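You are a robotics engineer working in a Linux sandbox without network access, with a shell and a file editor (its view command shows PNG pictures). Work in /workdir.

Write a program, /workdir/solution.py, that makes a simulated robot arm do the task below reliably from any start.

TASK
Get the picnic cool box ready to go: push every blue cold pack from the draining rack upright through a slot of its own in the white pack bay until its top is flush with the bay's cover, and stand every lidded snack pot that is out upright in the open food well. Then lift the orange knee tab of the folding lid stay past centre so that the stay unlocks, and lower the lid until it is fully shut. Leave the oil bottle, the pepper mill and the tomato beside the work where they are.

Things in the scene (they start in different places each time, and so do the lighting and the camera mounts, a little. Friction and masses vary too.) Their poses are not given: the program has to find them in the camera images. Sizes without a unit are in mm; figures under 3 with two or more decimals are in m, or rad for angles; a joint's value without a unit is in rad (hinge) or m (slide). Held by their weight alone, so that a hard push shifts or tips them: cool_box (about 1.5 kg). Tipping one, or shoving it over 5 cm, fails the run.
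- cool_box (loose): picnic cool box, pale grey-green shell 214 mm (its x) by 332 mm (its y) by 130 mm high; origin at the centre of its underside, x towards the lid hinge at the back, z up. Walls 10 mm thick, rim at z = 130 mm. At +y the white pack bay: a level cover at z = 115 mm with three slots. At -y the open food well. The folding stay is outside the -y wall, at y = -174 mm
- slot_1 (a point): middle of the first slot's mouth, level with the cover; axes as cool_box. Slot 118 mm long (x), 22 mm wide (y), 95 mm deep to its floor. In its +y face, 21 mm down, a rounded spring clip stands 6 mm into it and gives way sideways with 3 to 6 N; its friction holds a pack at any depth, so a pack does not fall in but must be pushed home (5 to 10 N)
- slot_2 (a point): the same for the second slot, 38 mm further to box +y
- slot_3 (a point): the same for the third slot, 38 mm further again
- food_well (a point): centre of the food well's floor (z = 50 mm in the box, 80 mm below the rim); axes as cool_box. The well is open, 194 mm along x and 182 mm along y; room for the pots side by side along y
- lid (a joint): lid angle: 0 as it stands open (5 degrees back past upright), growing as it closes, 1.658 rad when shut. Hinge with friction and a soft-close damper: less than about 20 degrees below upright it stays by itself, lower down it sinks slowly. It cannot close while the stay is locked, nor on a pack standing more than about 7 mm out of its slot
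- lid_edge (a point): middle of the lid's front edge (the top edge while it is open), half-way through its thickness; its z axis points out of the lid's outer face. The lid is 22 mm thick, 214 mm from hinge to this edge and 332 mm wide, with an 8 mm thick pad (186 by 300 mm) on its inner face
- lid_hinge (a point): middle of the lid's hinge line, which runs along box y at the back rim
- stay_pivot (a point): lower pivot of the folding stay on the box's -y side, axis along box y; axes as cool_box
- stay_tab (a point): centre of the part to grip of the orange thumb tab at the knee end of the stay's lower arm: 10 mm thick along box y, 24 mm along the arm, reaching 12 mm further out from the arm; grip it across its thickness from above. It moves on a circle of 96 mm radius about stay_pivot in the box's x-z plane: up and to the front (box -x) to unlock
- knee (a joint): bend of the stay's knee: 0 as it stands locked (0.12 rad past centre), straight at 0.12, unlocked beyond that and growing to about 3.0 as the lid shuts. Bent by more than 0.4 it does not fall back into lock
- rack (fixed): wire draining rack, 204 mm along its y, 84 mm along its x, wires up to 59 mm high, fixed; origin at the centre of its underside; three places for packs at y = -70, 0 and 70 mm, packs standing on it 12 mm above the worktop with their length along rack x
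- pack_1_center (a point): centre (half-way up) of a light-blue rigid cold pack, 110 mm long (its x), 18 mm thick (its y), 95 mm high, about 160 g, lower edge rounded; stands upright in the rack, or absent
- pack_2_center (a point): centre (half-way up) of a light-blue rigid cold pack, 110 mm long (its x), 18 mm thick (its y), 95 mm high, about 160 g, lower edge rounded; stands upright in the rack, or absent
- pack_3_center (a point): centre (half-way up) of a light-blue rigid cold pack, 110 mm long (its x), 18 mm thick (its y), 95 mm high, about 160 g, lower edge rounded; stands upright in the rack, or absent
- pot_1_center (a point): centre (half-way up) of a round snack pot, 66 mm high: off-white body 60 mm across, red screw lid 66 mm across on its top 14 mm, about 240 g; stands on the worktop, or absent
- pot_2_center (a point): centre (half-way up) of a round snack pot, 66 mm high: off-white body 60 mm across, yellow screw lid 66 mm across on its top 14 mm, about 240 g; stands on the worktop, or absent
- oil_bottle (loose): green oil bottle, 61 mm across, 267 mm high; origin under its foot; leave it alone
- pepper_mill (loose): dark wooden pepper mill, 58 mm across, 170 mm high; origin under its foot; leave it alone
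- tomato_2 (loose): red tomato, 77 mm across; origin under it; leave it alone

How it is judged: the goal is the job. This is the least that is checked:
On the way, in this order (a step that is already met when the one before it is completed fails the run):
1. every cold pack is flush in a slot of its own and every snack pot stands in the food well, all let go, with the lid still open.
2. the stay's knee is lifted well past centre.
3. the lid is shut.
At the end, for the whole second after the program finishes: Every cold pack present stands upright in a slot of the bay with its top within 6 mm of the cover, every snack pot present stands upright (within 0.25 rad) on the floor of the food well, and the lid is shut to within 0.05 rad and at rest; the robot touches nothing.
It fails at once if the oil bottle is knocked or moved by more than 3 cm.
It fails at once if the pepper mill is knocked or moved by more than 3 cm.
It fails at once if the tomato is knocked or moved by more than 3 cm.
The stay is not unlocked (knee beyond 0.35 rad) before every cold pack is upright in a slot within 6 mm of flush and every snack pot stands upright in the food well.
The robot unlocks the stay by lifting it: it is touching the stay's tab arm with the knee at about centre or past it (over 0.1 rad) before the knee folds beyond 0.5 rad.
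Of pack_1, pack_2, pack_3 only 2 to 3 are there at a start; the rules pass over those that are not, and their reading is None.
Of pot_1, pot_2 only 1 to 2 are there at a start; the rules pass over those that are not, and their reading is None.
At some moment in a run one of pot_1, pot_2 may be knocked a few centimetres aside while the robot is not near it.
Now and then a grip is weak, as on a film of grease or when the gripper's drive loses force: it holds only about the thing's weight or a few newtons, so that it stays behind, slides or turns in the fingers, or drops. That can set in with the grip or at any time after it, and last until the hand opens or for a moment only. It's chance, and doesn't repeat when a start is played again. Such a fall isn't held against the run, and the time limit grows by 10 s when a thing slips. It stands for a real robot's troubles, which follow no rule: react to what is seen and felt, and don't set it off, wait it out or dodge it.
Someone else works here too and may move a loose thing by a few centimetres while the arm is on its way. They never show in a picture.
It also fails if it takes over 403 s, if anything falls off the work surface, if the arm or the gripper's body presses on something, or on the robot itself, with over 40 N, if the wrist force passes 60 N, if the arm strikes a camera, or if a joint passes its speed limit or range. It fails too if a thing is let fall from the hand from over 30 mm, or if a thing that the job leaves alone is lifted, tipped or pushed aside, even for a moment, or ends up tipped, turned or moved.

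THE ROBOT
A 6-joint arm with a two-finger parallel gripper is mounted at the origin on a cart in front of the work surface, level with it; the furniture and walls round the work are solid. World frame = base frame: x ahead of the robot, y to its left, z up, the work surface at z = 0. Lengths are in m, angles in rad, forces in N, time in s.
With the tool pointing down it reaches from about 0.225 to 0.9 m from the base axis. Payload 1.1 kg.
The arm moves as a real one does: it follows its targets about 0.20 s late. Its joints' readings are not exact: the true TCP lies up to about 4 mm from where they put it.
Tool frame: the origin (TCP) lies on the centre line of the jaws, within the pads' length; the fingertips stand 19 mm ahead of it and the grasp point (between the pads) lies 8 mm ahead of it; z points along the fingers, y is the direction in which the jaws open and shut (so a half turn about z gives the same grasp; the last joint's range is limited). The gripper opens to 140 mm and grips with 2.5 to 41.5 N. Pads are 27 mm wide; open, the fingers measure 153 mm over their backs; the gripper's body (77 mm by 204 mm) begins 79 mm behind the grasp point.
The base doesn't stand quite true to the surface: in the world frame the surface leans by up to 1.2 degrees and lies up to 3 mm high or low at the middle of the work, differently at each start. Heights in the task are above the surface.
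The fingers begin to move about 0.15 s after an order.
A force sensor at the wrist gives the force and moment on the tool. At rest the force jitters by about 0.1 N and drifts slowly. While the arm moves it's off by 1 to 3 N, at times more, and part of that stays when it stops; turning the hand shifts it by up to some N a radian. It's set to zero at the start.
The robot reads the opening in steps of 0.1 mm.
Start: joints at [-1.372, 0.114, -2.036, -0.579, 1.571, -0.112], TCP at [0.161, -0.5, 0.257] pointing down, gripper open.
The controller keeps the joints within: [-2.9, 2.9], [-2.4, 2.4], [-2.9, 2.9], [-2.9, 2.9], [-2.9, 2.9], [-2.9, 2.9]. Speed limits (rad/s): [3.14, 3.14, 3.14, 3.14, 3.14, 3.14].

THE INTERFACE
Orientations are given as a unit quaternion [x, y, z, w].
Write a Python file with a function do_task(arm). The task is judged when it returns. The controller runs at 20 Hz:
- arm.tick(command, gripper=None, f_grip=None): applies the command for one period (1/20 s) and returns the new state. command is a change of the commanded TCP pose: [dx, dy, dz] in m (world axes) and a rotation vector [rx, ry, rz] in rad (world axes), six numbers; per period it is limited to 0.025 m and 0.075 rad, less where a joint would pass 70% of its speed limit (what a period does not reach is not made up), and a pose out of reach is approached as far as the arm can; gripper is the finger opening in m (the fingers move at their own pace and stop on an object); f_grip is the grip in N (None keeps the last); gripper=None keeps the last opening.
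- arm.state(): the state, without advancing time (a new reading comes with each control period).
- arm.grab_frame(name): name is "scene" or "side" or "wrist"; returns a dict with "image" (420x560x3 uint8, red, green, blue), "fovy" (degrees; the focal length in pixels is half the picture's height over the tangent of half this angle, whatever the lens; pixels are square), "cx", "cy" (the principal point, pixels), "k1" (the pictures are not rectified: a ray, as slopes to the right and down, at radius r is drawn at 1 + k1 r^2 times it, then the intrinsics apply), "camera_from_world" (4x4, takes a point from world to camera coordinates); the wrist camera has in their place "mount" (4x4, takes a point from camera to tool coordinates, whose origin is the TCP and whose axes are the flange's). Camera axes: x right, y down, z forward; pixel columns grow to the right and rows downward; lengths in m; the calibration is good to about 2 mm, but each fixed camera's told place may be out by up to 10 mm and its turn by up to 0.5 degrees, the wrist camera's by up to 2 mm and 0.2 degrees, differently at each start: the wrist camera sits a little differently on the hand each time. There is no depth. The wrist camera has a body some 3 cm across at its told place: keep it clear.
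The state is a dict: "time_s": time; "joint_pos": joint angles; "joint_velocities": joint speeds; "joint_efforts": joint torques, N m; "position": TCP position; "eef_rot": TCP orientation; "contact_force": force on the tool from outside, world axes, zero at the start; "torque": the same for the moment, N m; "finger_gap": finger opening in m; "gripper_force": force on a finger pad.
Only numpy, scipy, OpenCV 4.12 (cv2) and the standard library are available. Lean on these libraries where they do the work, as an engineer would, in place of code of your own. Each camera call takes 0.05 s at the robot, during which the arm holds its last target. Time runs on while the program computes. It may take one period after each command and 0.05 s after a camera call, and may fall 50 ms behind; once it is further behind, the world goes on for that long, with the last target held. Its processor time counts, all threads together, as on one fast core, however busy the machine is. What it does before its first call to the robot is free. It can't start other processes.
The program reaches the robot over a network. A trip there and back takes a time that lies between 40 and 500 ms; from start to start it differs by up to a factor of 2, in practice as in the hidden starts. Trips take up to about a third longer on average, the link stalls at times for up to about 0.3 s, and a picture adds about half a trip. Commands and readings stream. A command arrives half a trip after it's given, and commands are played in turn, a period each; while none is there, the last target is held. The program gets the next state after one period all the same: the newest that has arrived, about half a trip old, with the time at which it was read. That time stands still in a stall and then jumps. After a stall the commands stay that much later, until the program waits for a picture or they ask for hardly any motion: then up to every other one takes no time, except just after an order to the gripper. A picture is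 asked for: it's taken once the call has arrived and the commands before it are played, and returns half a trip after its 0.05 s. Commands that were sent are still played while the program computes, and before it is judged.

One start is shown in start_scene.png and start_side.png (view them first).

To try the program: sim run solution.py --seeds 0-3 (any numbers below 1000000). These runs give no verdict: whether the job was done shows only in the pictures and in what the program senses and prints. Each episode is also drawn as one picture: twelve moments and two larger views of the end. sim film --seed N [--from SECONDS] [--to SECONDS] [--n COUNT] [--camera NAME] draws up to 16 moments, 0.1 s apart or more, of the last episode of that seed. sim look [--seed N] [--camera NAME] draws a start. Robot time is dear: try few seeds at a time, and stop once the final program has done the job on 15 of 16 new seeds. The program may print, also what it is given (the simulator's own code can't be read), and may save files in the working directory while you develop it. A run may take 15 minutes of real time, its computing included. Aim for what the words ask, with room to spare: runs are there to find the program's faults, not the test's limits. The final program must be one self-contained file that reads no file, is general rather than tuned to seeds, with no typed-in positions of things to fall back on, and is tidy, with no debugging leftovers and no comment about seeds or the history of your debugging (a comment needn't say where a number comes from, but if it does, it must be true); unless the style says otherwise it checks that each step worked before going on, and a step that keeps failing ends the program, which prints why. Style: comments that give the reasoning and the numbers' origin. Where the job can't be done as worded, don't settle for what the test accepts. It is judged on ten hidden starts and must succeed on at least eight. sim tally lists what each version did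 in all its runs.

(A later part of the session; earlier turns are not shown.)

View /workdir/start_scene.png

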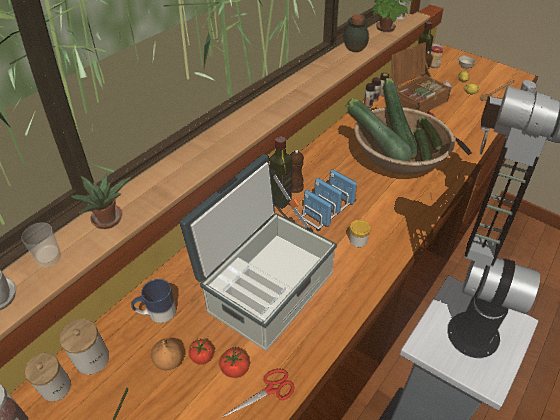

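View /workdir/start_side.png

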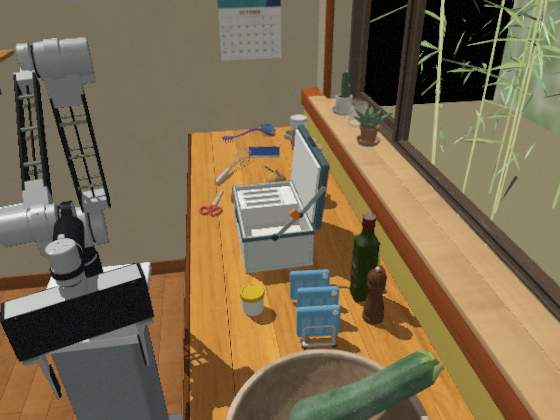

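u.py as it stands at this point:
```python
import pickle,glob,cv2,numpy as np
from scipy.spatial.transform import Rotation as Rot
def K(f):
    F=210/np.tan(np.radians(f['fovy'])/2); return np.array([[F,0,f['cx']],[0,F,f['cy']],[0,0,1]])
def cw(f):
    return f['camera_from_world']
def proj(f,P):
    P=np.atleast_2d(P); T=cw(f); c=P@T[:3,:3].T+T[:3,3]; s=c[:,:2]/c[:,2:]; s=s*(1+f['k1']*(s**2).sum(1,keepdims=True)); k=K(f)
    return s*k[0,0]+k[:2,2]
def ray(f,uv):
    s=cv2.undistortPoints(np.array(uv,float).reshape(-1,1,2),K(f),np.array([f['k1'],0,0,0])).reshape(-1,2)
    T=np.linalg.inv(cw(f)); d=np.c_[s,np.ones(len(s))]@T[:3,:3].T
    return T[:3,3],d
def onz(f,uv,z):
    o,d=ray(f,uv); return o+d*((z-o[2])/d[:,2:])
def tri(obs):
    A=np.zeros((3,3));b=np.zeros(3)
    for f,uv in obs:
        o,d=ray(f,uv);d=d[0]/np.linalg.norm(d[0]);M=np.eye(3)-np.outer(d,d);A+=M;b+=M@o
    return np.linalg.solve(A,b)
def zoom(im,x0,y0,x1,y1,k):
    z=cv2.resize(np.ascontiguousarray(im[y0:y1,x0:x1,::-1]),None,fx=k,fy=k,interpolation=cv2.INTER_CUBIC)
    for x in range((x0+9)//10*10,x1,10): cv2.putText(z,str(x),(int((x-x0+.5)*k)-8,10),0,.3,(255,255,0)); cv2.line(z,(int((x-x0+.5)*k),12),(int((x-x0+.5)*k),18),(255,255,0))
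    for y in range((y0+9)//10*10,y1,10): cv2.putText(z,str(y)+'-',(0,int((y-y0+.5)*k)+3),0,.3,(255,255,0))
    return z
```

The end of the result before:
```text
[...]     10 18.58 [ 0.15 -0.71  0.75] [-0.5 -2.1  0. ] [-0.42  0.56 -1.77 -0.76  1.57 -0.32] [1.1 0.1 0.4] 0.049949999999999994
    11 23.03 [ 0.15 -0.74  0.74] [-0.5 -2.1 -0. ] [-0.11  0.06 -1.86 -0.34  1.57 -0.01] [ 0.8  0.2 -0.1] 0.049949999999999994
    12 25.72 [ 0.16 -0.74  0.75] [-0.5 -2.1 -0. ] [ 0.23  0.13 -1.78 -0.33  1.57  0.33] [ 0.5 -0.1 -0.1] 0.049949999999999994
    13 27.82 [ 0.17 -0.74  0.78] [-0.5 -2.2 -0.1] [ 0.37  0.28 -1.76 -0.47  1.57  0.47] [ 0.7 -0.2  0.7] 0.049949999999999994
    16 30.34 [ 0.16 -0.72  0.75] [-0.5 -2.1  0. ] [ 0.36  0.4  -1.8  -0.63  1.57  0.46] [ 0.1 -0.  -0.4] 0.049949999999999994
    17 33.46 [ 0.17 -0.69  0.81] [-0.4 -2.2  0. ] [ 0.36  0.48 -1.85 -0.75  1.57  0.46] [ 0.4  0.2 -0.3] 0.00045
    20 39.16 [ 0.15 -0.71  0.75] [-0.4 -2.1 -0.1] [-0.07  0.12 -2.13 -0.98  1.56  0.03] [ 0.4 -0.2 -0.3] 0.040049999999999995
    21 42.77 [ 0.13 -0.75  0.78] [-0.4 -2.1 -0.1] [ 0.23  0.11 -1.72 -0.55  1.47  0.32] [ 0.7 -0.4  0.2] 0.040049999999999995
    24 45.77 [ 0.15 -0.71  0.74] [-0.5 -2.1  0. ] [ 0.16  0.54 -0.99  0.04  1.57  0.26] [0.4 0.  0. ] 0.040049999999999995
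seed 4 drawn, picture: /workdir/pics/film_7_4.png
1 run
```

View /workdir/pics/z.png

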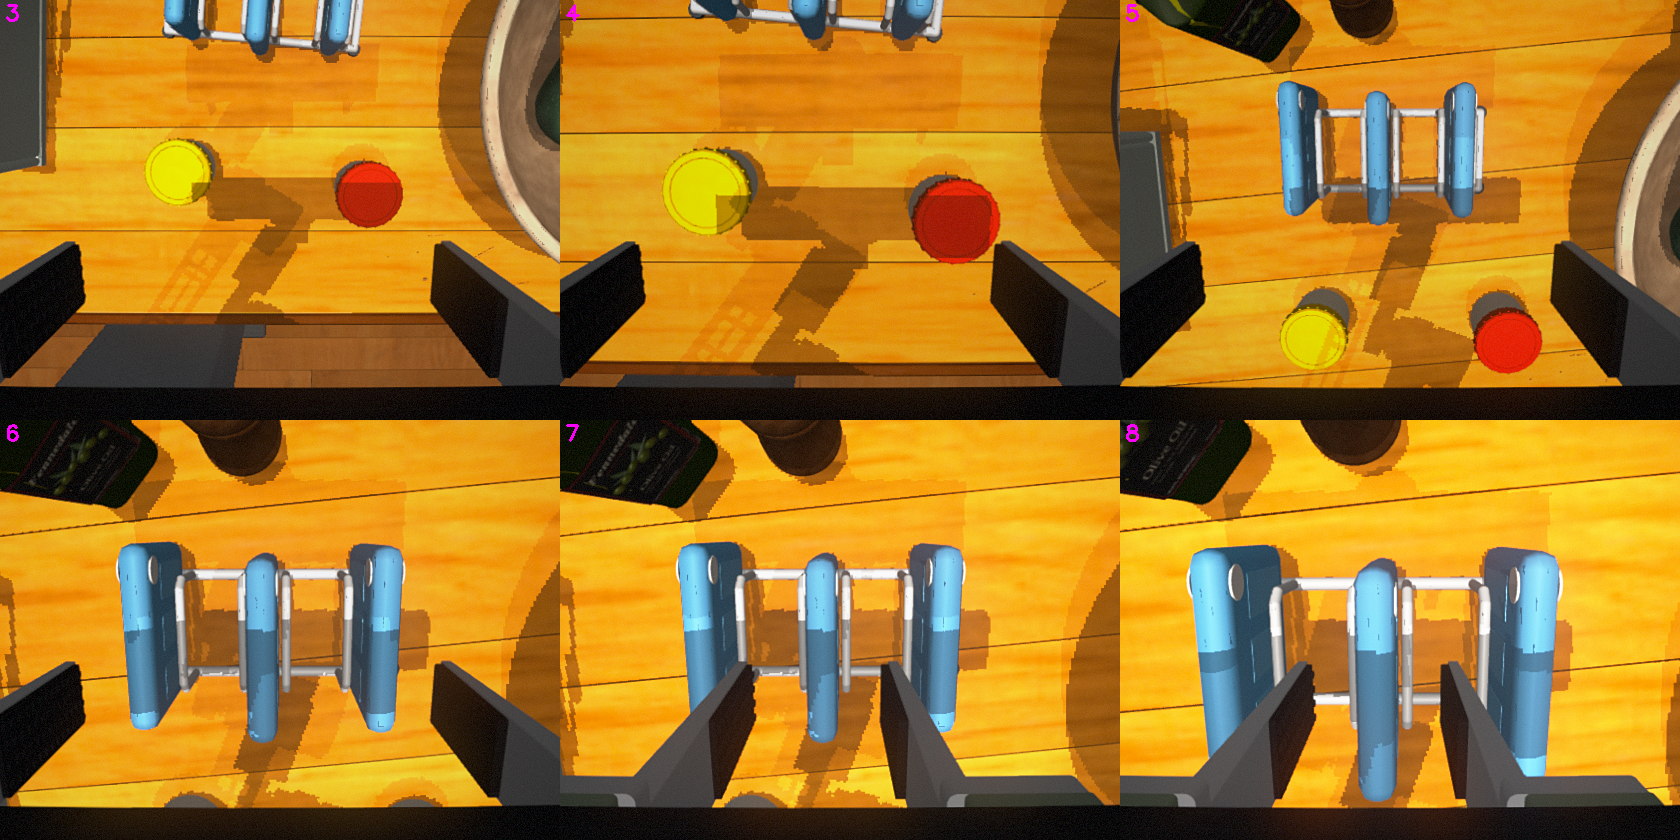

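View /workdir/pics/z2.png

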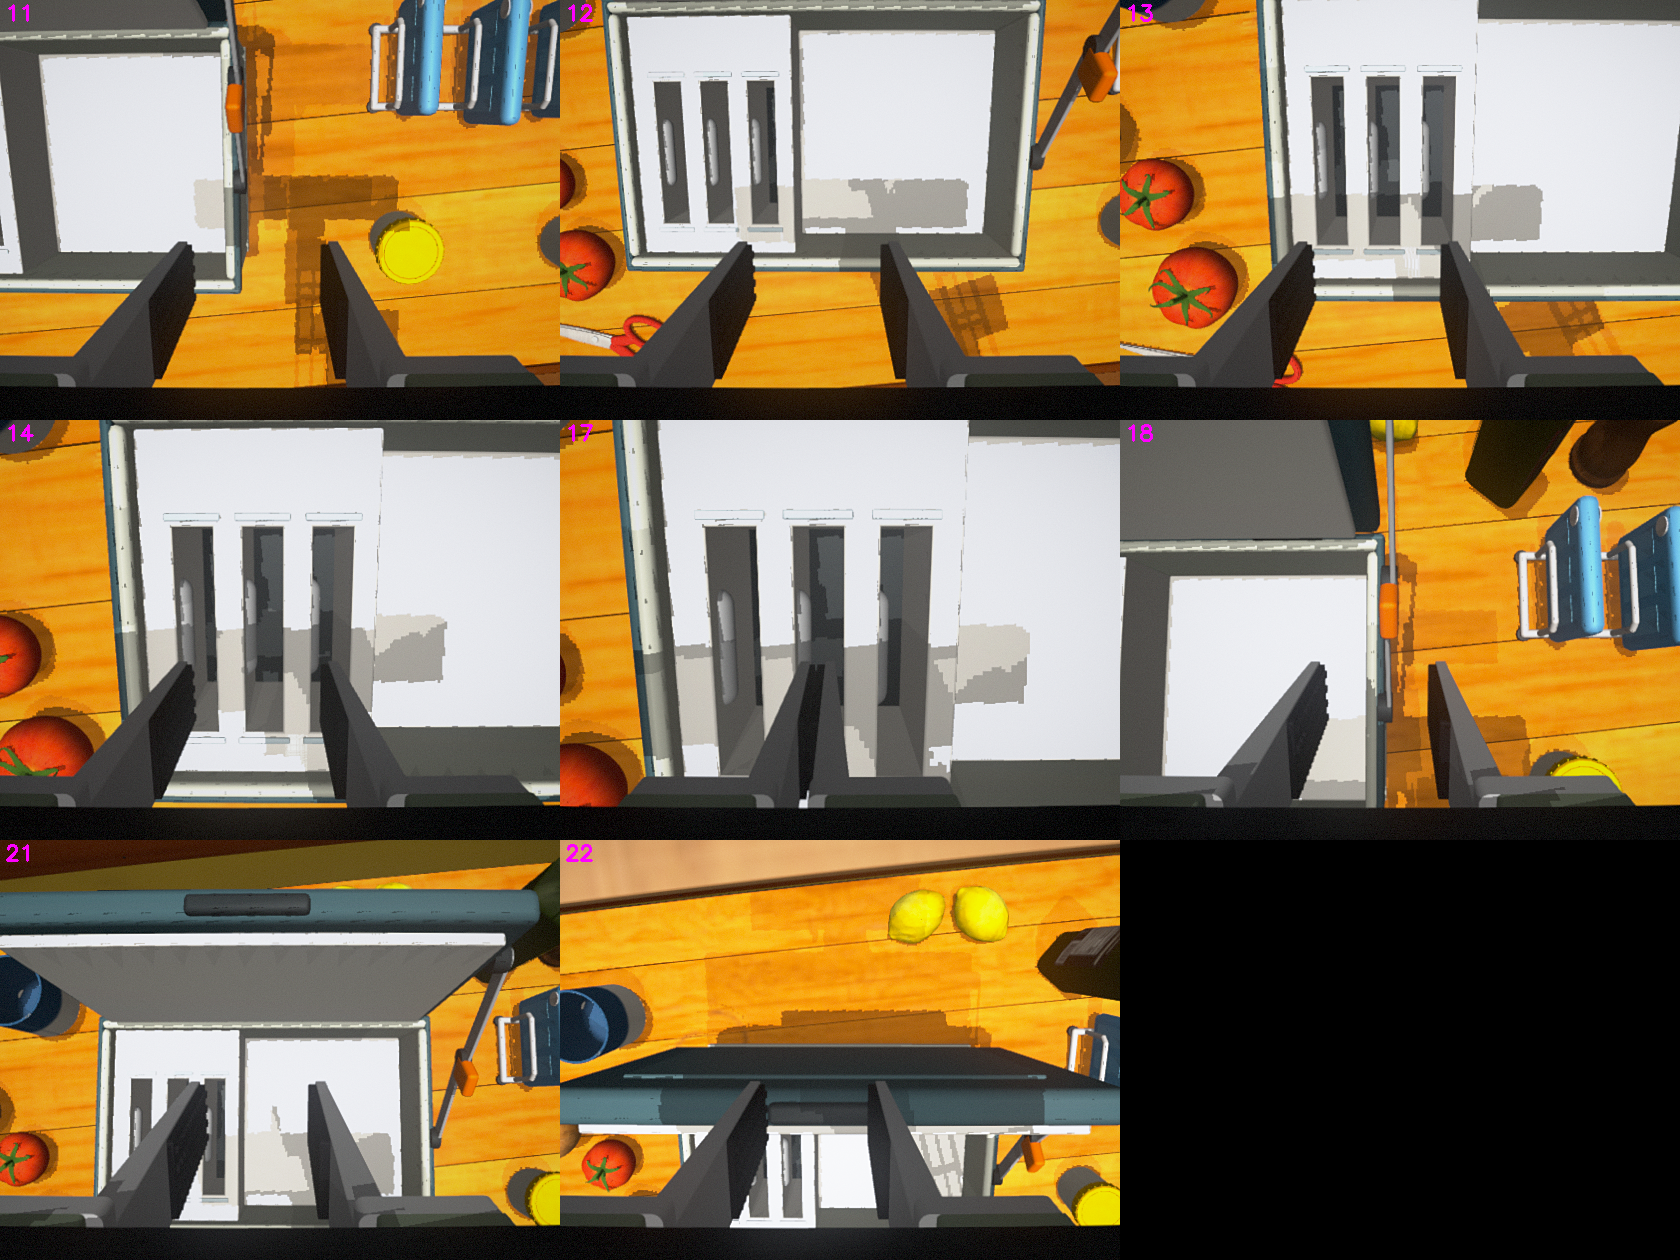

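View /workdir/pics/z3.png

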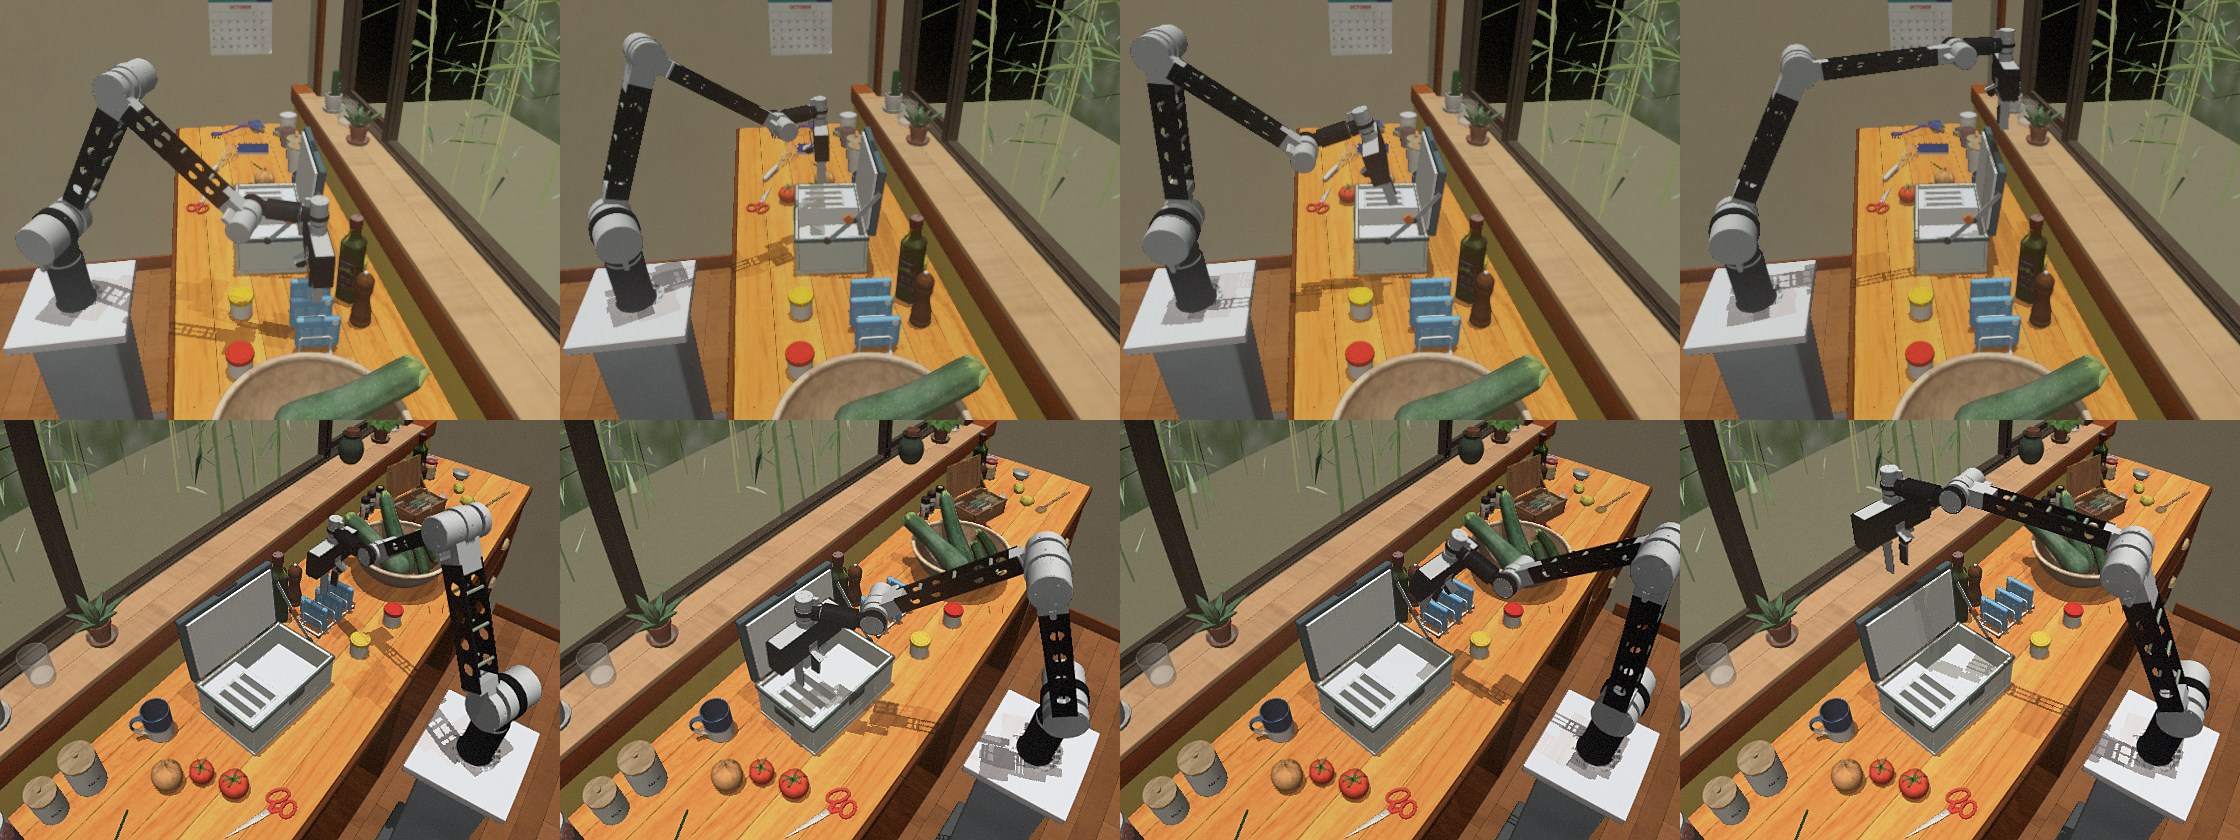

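```bash
cd /workdir; cat > k1.py <<'E'
from u import *
from scipy.optimize import least_squares
np.set_printoptions(precision=4,suppress=True,linewidth=150)
L,F=pickle.load(open('d/p1.pkl','rb'))
S=[l[2] for l in L][::5]
Q=np.array([s['joint_pos'] for s in S]);P=np.array([s['position'] for s in S]);R=Rot.from_quat([s['eef_rot'] for s in S])
def rots(q):
    r1=Rot.from_euler('z',q[:,0]); r2=r1*Rot.from_euler('y',q[:,1]); r3=r2*Rot.from_euler('y',-q[:,2]); r4=r3*Rot.from_euler('y',q[:,3])
    return r1,r2,r3,r4
r1,r2,r3,r4=rots(Q)
print((Q[:,1]-Q[:,2]+Q[:,3])[[0,20,60,130,150]])
r5=r4*Rot.from_euler('z',Q[:,4]); 
for sg in (1,-1):
  r5=r4*Rot.from_euler('z',sg*(Q[:,4]-np.pi/2))
  print((r5.inv()*R).apply([0,0,1]).std(0),(r5.inv()*R).apply([0,0,1]).mean(0))
A=np.concatenate([np.tile(np.array([0,0,1.])[None,:,None],(len(Q),1,1)),r1.as_matrix()[:,:,:2],r2.as_matrix()[:,:,[0,2]],r3.as_matrix()[:,:,[0,2]],r4.as_matrix()[:,:,[0,2]],R.as_matrix()[:,:,2:]],2)
x,res,rk,_=np.linalg.lstsq(A.reshape(-1,A.shape[2]),P.ravel(),rcond=1e-6);print(x,rk,np.abs(A@x-P).max())
t=np.array([l[2]['time_s'] for l in L]);print(np.diff(t)[:80])
print(np.array([[l[0][2],l[2]['position'][2]] for l in L[16:60]]).T)
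cv2.imwrite('pics/z.png',np.hstack([zoom(F[12]['image'],30,0,300,290,3),zoom(F[12]['image'],300,0,560,290,3)]))
cv2.imwrite('pics/z2.png',np.hstack([zoom(F[8]['image'],200,120,330,400,4),zoom(F[18]['image'],200,100,330,380,4),zoom(F[18+1]['image'],250,180,330,250,8).repeat(2,0)]))
E
python3 k1.py
```

View /workdir/pics/z.png

View /workdir/pics/z2.png

```text
Traceback (most recent call last):
  File "/workdir/k1.py", line 11, in <module>
    print((Q[:,1]-Q[:,2]+Q[:,3])[[0,20,60,130,150]])
          ~~~~~~~~~~~~~~~~~~~~~~^^^^^^^^^^^^^^^^^^^
IndexError: index 150 is out of bounds for axis 0 with size 146
```

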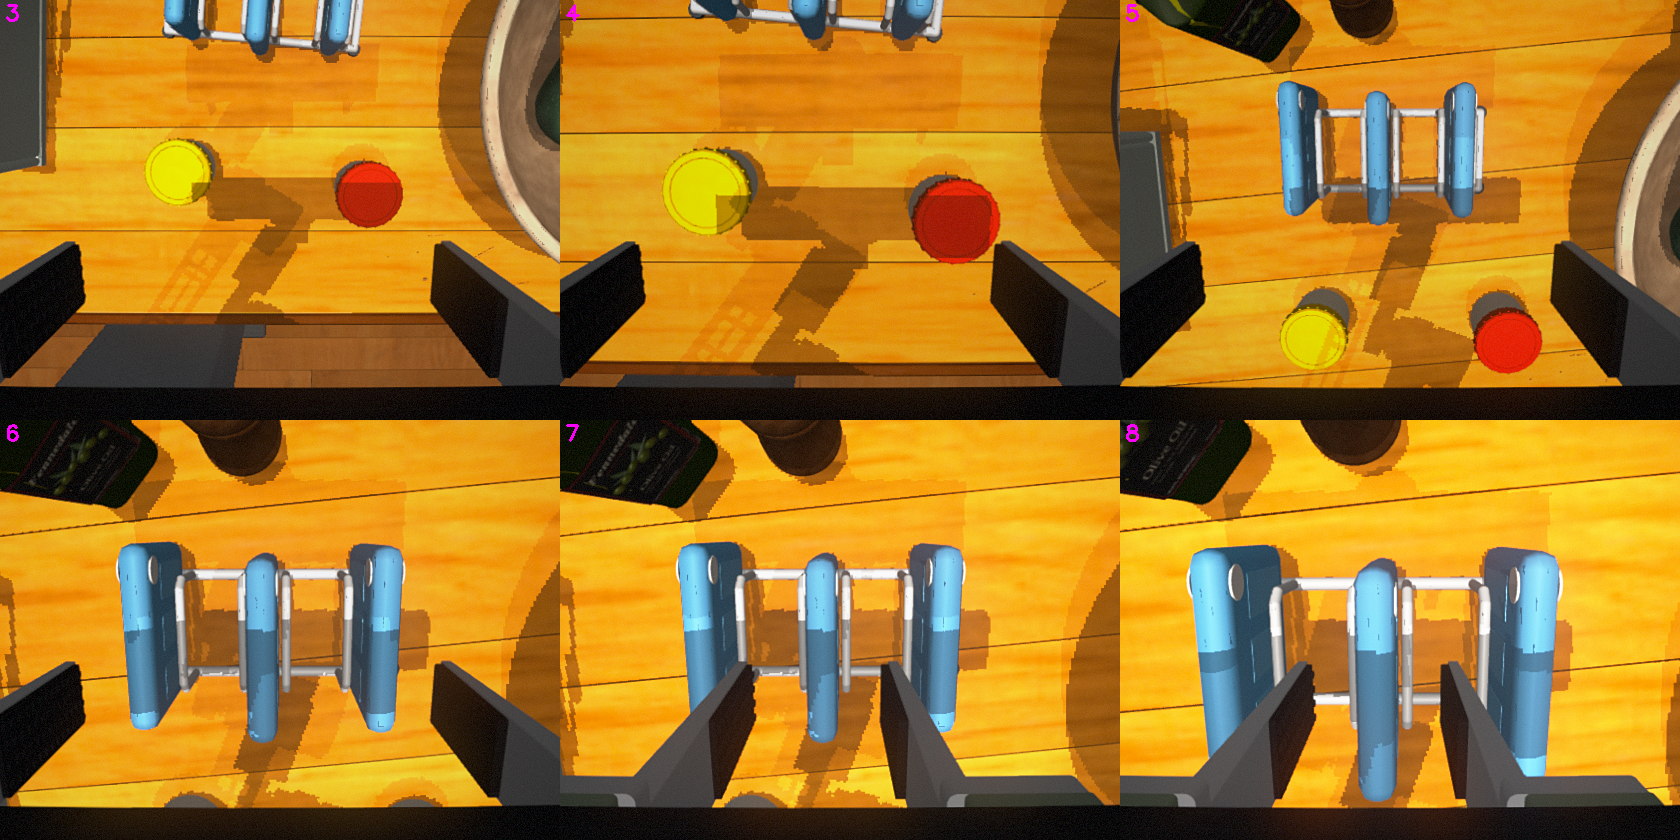

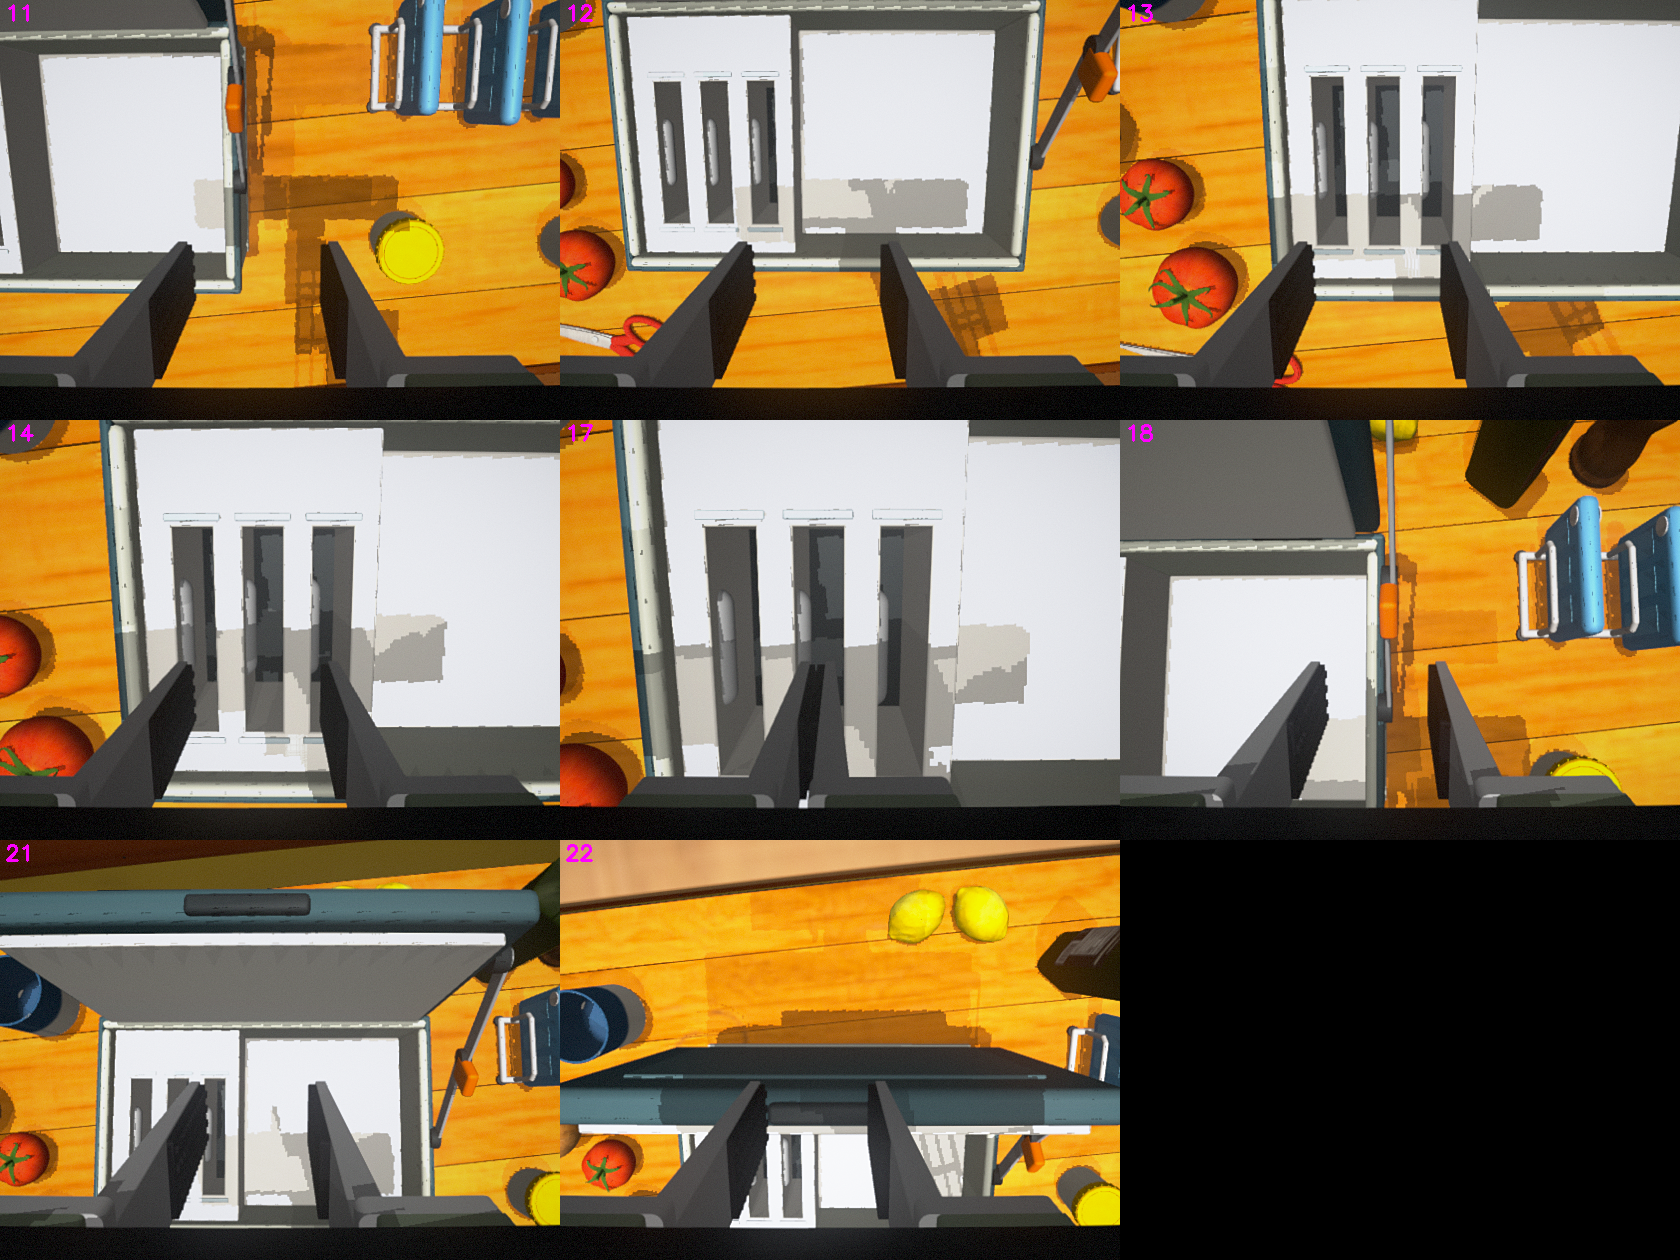

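```bash
cd /workdir; sed -i 's/,130,150\]/,130]/; s/,zoom(F\[18+1\].*repeat(2,0)//' k1.py; python3 k1.py
```

```text
[1.573  1.5693 1.5706 1.4737]
[0. 0. 0.] [ 1. -0.  0.]
[0.0033 0.0374 0.    ] [ 0.9992 -0.012   0.    ]
[ 0.2455 -0.      0.0587  0.      0.4368 -0.      0.3802 -0.      0.1538  0.214 ] 10 6.661338147750939e-16
[0.     0.0417 0.0666 0.0334 0.0583 0.05   0.05   0.0333 0.0334 0.075  0.0583 0.05   0.025  0.075  0.05   1.15   0.05   0.05   0.0583 0.025  0.075
 0.0334 0.05   0.025  0.0916 0.0417 0.0583 0.05   0.0334 0.0666 0.0334 0.0416 0.075  0.0417 0.0583 0.05   0.05   0.05   0.05   0.05   0.0417 0.05
 0.0667 0.0333 0.0583 0.05   0.0417 0.0583 0.0334 0.025  0.0833 0.0583 0.0334 0.0666 0.05   0.0334 0.05   0.05   0.025  0.     0.     0.     0.2416
 0.05   0.05   0.05   0.0417 0.05   0.0583 0.05   0.05   0.0417 0.0583 0.0417 0.0583 0.05   0.05   0.0417 0.0583 0.05  ]
[[0.2571 0.2583 0.2603 0.2631 0.2666 0.2707 0.2754 0.2807 0.2864 0.2924 0.2987 0.3051 0.3116 0.318  0.3243 0.3303 0.336  0.3413 0.346  0.3501 0.3536
  0.3564 0.3584 0.3596 0.36   0.36   0.36   0.36   0.36   0.36   0.36   0.36   0.36   0.36   0.36   0.36   0.36   0.36   0.36   0.36   0.36   0.36
  0.36   0.36  ]
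 [0.2567 0.2567 0.2567 0.2567 0.2567 0.2567 0.2568 0.2571 0.2574 0.2592 0.2608 0.2636 0.2666 0.2691 0.2749 0.2782 0.2826 0.2911 0.2962 0.3034 0.3097
  0.316  0.3222 0.3283 0.334  0.3385 0.3434 0.349  0.3514 0.3547 0.3569 0.3581 0.3591 0.3595 0.3596 0.36   0.3605 0.3609 0.3614 0.3613 0.3612 0.3611
  0.361  0.361 ]]
```

View /workdir/pics/z.png

View /workdir/pics/z2.png

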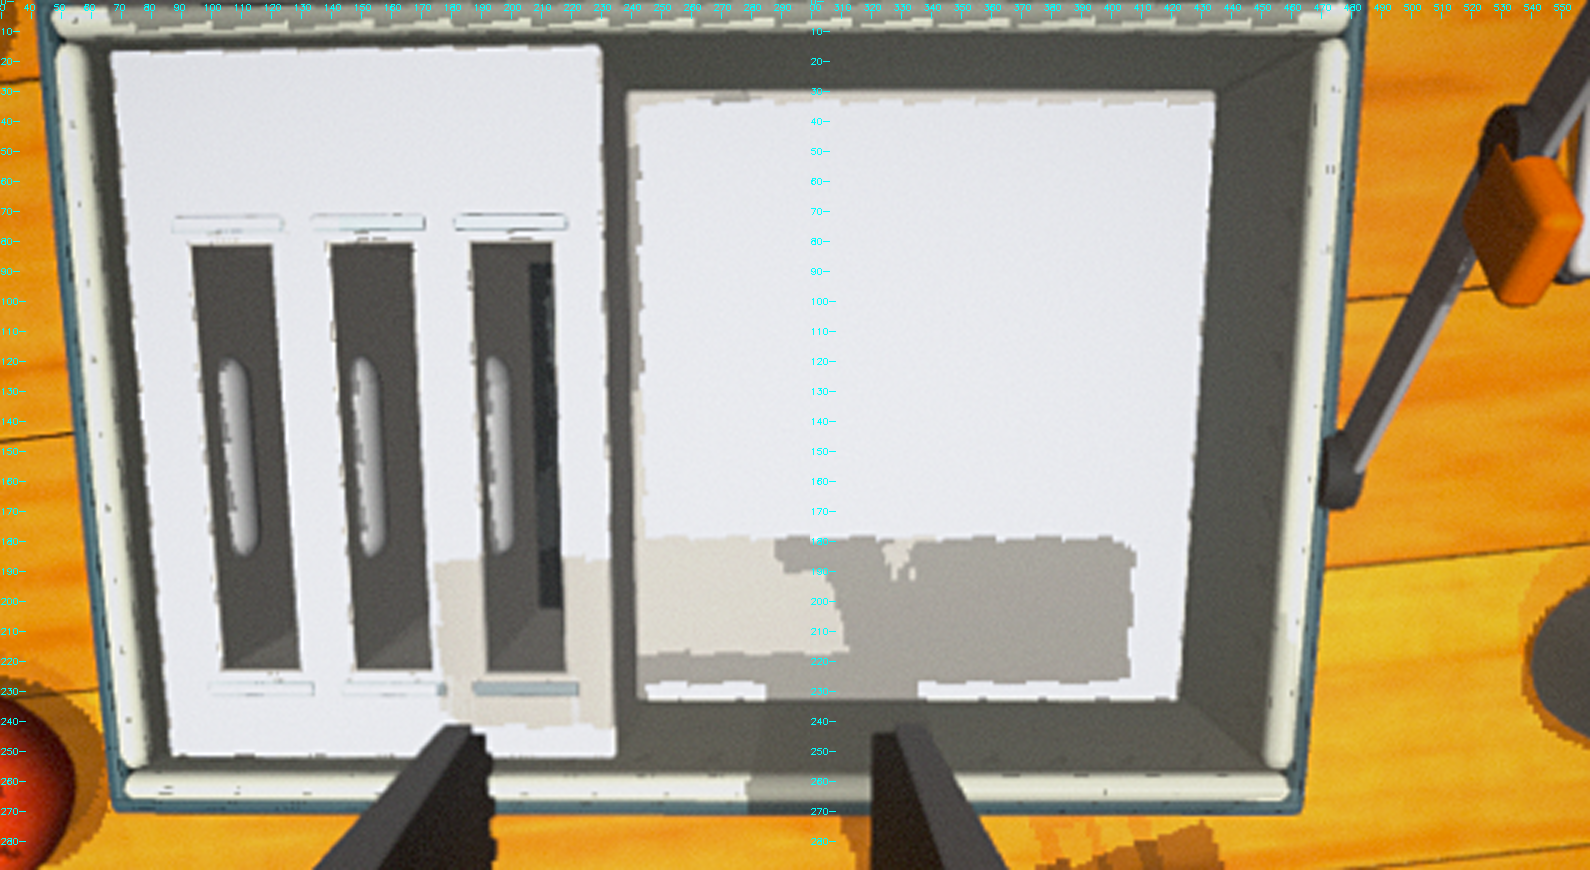

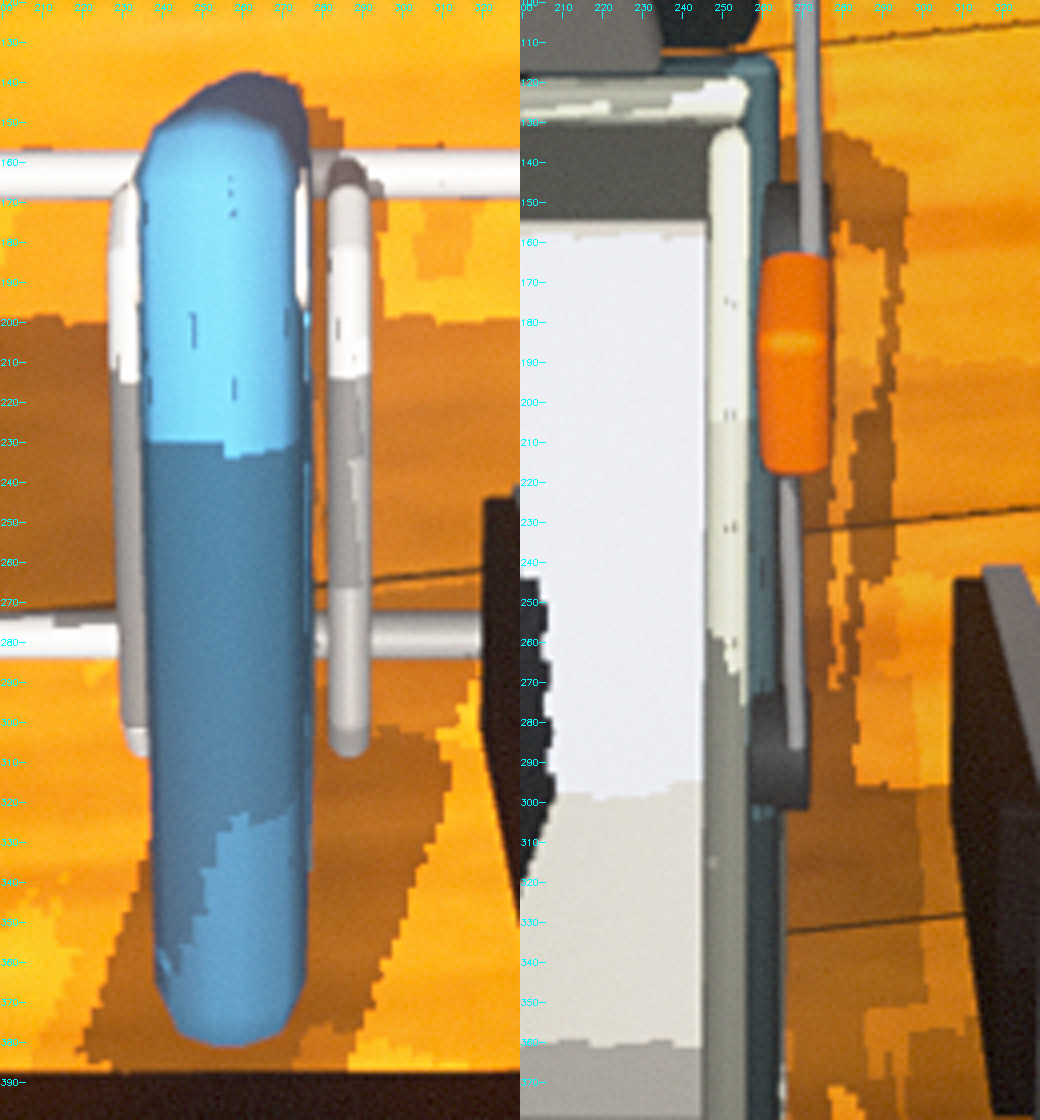

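```bash
cd /workdir; cat > c1.py <<'E'
from u import *
from scipy.optimize import least_squares
from scipy.ndimage import map_coordinates
np.set_printoptions(precision=4,suppress=True,linewidth=150)
L,F=pickle.load(open('d/p1.pkl','rb'))
def edges(m):
    sx,sy,hl,hw,yb,xi,yi,zf=m; E=[]; z=.115
    def rect(x0,x1,y0,y1,z,s,sides='abcd'):
        D=dict(a=((x0,y0),(x0,y1),(-s,0)),b=((x1,y0),(x1,y1),(s,0)),c=((x0,y0),(x1,y0),(0,-s)),d=((x0,y1),(x1,y1),(0,s)))
        for k in sides:
            p,q,n=D[k]; t=np.linspace(.1,.9,12)[:,None]
            E.append(np.c_[np.array(p)*(1-t)+np.array(q)*t,np.full(12,z),np.tile(n,(12,1)),np.zeros(12)])
    for k in range(3): rect(sx-hl,sx+hl,sy+.038*k-hw,sy+.038*k+hw,z,-1)
    rect(-xi,xi,yb,yi,z,1); rect(-xi,xi,-yi,yb,zf,1)
    return np.vstack(E)
x=np.r_[.577,.19,0,0,0,-.097,-.015,.052,.059,.011,.026,.097,.156,.05]
def world(x):
    E=edges(x[6:]);R=Rot.from_rotvec(x[3:6]);return R.apply(E[:,:3])+x[:3],R.apply(E[:,3:])
fr=[F[i] for i in (11,12,13,14,17,18,21)]
for it,w in enumerate((16,10,6,3,3,2)):
    obs=[]
    P,N=world(x)
    for f in fr:
        g=cv2.GaussianBlur(f['image'].min(2).astype(np.float32),(0,0),.7)
        uv=proj(f,P);t=proj(f,P+np.cross(N,[0,0,1])*1e-3)-uv;n=np.c_[t[:,1],-t[:,0]];n/=np.linalg.norm(n,axis=1)[:,None];n*=np.sign((n*(proj(f,P+N*1e-3)-uv)).sum(1))[:,None]
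        s=np.arange(-w-1,w+1.01,.25);pts=uv[:,None]+n[:,None]*s[:,None];pr=map_coordinates(g,[pts[...,1],pts[...,0]],order=1,cval=np.nan)
        d=pr[:,:-8]-pr[:,8:];ok=np.isfinite(d).all(1);d=np.nan_to_num(d);k=d.argmax(1);ok&=(d.max(1)>45)&(k>0)&(k<d.shape[1]-1)
        obs.append((f,ok,(uv+n*s[4:-4][k][:,None])[ok],n[ok]))
    def res(y):
        P,_=world(y); return np.concatenate([((proj(f,P[ok])-q)*n).sum(1) for f,ok,q,n in obs]+[(y[6:]-x0)*(1e4 if it<3 else 30)])
    x0=x[6:].copy()
    if it==1: x0[:2]=x[6:8]
    r=least_squares(res,x,loss='cauchy',f_scale=max(w/5,.5),x_scale=.01);x=r.x;print(x,np.median(np.abs(r.fun)),len(r.fun))
P,_=world(x);o=[]
for f in fr[:6]:
    im=np.ascontiguousarray(f['image'][:,:,::-1])
    for p in proj(f,P): cv2.circle(im,tuple(np.round(p).astype(int).clip(-999,999).tolist()),1,(255,0,255),-1)
    o.append(im)
cv2.imwrite('pics/z.png',np.vstack([np.hstack(o[:3]),np.hstack(o[3:])]))
R=Rot.from_rotvec(x[3:6]);tb=lambda p:R.inv().apply(p-x[:3])
print('tab',tb(tri([(F[11],(235,108)),(F[12],(538,76)),(F[18],(268,190)),(F[21],(466,238))])))
print('pivot',tb(tri([(F[12],(476,157)),(F[18],(265,288)),(F[21],(436,302))])))
print('knee',tb(tri([(F[12],(532,46)),(F[18],(268,157)),(F[21],(463,218))])))
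np.save('d/box4.npy',x)
# side view rectified on the stay plane
xs,zs=np.meshgrid(np.arange(-.13,.19,.0004),np.arange(.37,.09,-.0004))
G=R.apply(np.c_[xs.ravel(),np.full(xs.size,-.174),zs.ravel()])+x[:3]
o=[]
for f in (F[1],F[12],F[21]):
    uv=proj(f,G).astype(np.float32).reshape(*xs.shape,2);im=cv2.remap(np.ascontiguousarray(f['image'][:,:,::-1]),uv,None,cv2.INTER_CUBIC)
    for a in np.arange(-.12,.19,.02):
        c=int((a+.13)/.0004);im[::4,c]=(255,255,0);cv2.putText(im,'%d'%round(a*1e3),(c,12),0,.4,(255,0,255))
    for a in np.arange(.1,.37,.02):
        c=int((.37-a)/.0004);im[c,::4]=(255,255,0);cv2.putText(im,'%d'%round(a*1e3),(0,c),0,.4,(255,0,255))
    o.append(im)
cv2.imwrite('pics/z2.png',np.hstack(o))
E
python3 c1.py
```

View /workdir/pics/z.png

View /workdir/pics/z2.png

```text
[ 0.5761  0.1882 -0.0041  0.0001  0.0219 -0.0991 -0.0123  0.0514  0.0593  0.0113  0.0262  0.0969  0.1561  0.0498] 0.3690937808983867 981
[ 0.5761  0.1877 -0.0039 -0.0047  0.0205 -0.0986 -0.0123  0.0514  0.0594  0.0113  0.0262  0.0969  0.1561  0.0497] 0.3373467320736888 1010
[ 0.5761  0.1873 -0.0033 -0.0084  0.0205 -0.0984 -0.0122  0.0514  0.0593  0.0113  0.0262  0.0969  0.1562  0.0489] 0.2678988148033014 1000
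[ 0.5763  0.1873 -0.0026 -0.0115  0.0192 -0.0982 -0.0121  0.051   0.0593  0.0112  0.0256  0.0968  0.1557  0.0488] 0.2736282428593547 982
[ 0.5763  0.1874 -0.0025 -0.0118  0.0192 -0.0981 -0.0121  0.0509  0.0593  0.0112  0.0255  0.0967  0.1557  0.0489] 0.2565930076108602 975
[ 0.5763  0.1874 -0.0025 -0.0117  0.0192 -0.0981 -0.0121  0.0509  0.0592  0.0112  0.0255  0.0967  0.1557  0.049 ] 0.25298969862075854 965
tab [ 0.0427 -0.1752  0.2012]
pivot [-0.015  -0.1705  0.1301]
knee [ 0.0617 -0.1749  0.1938]
```

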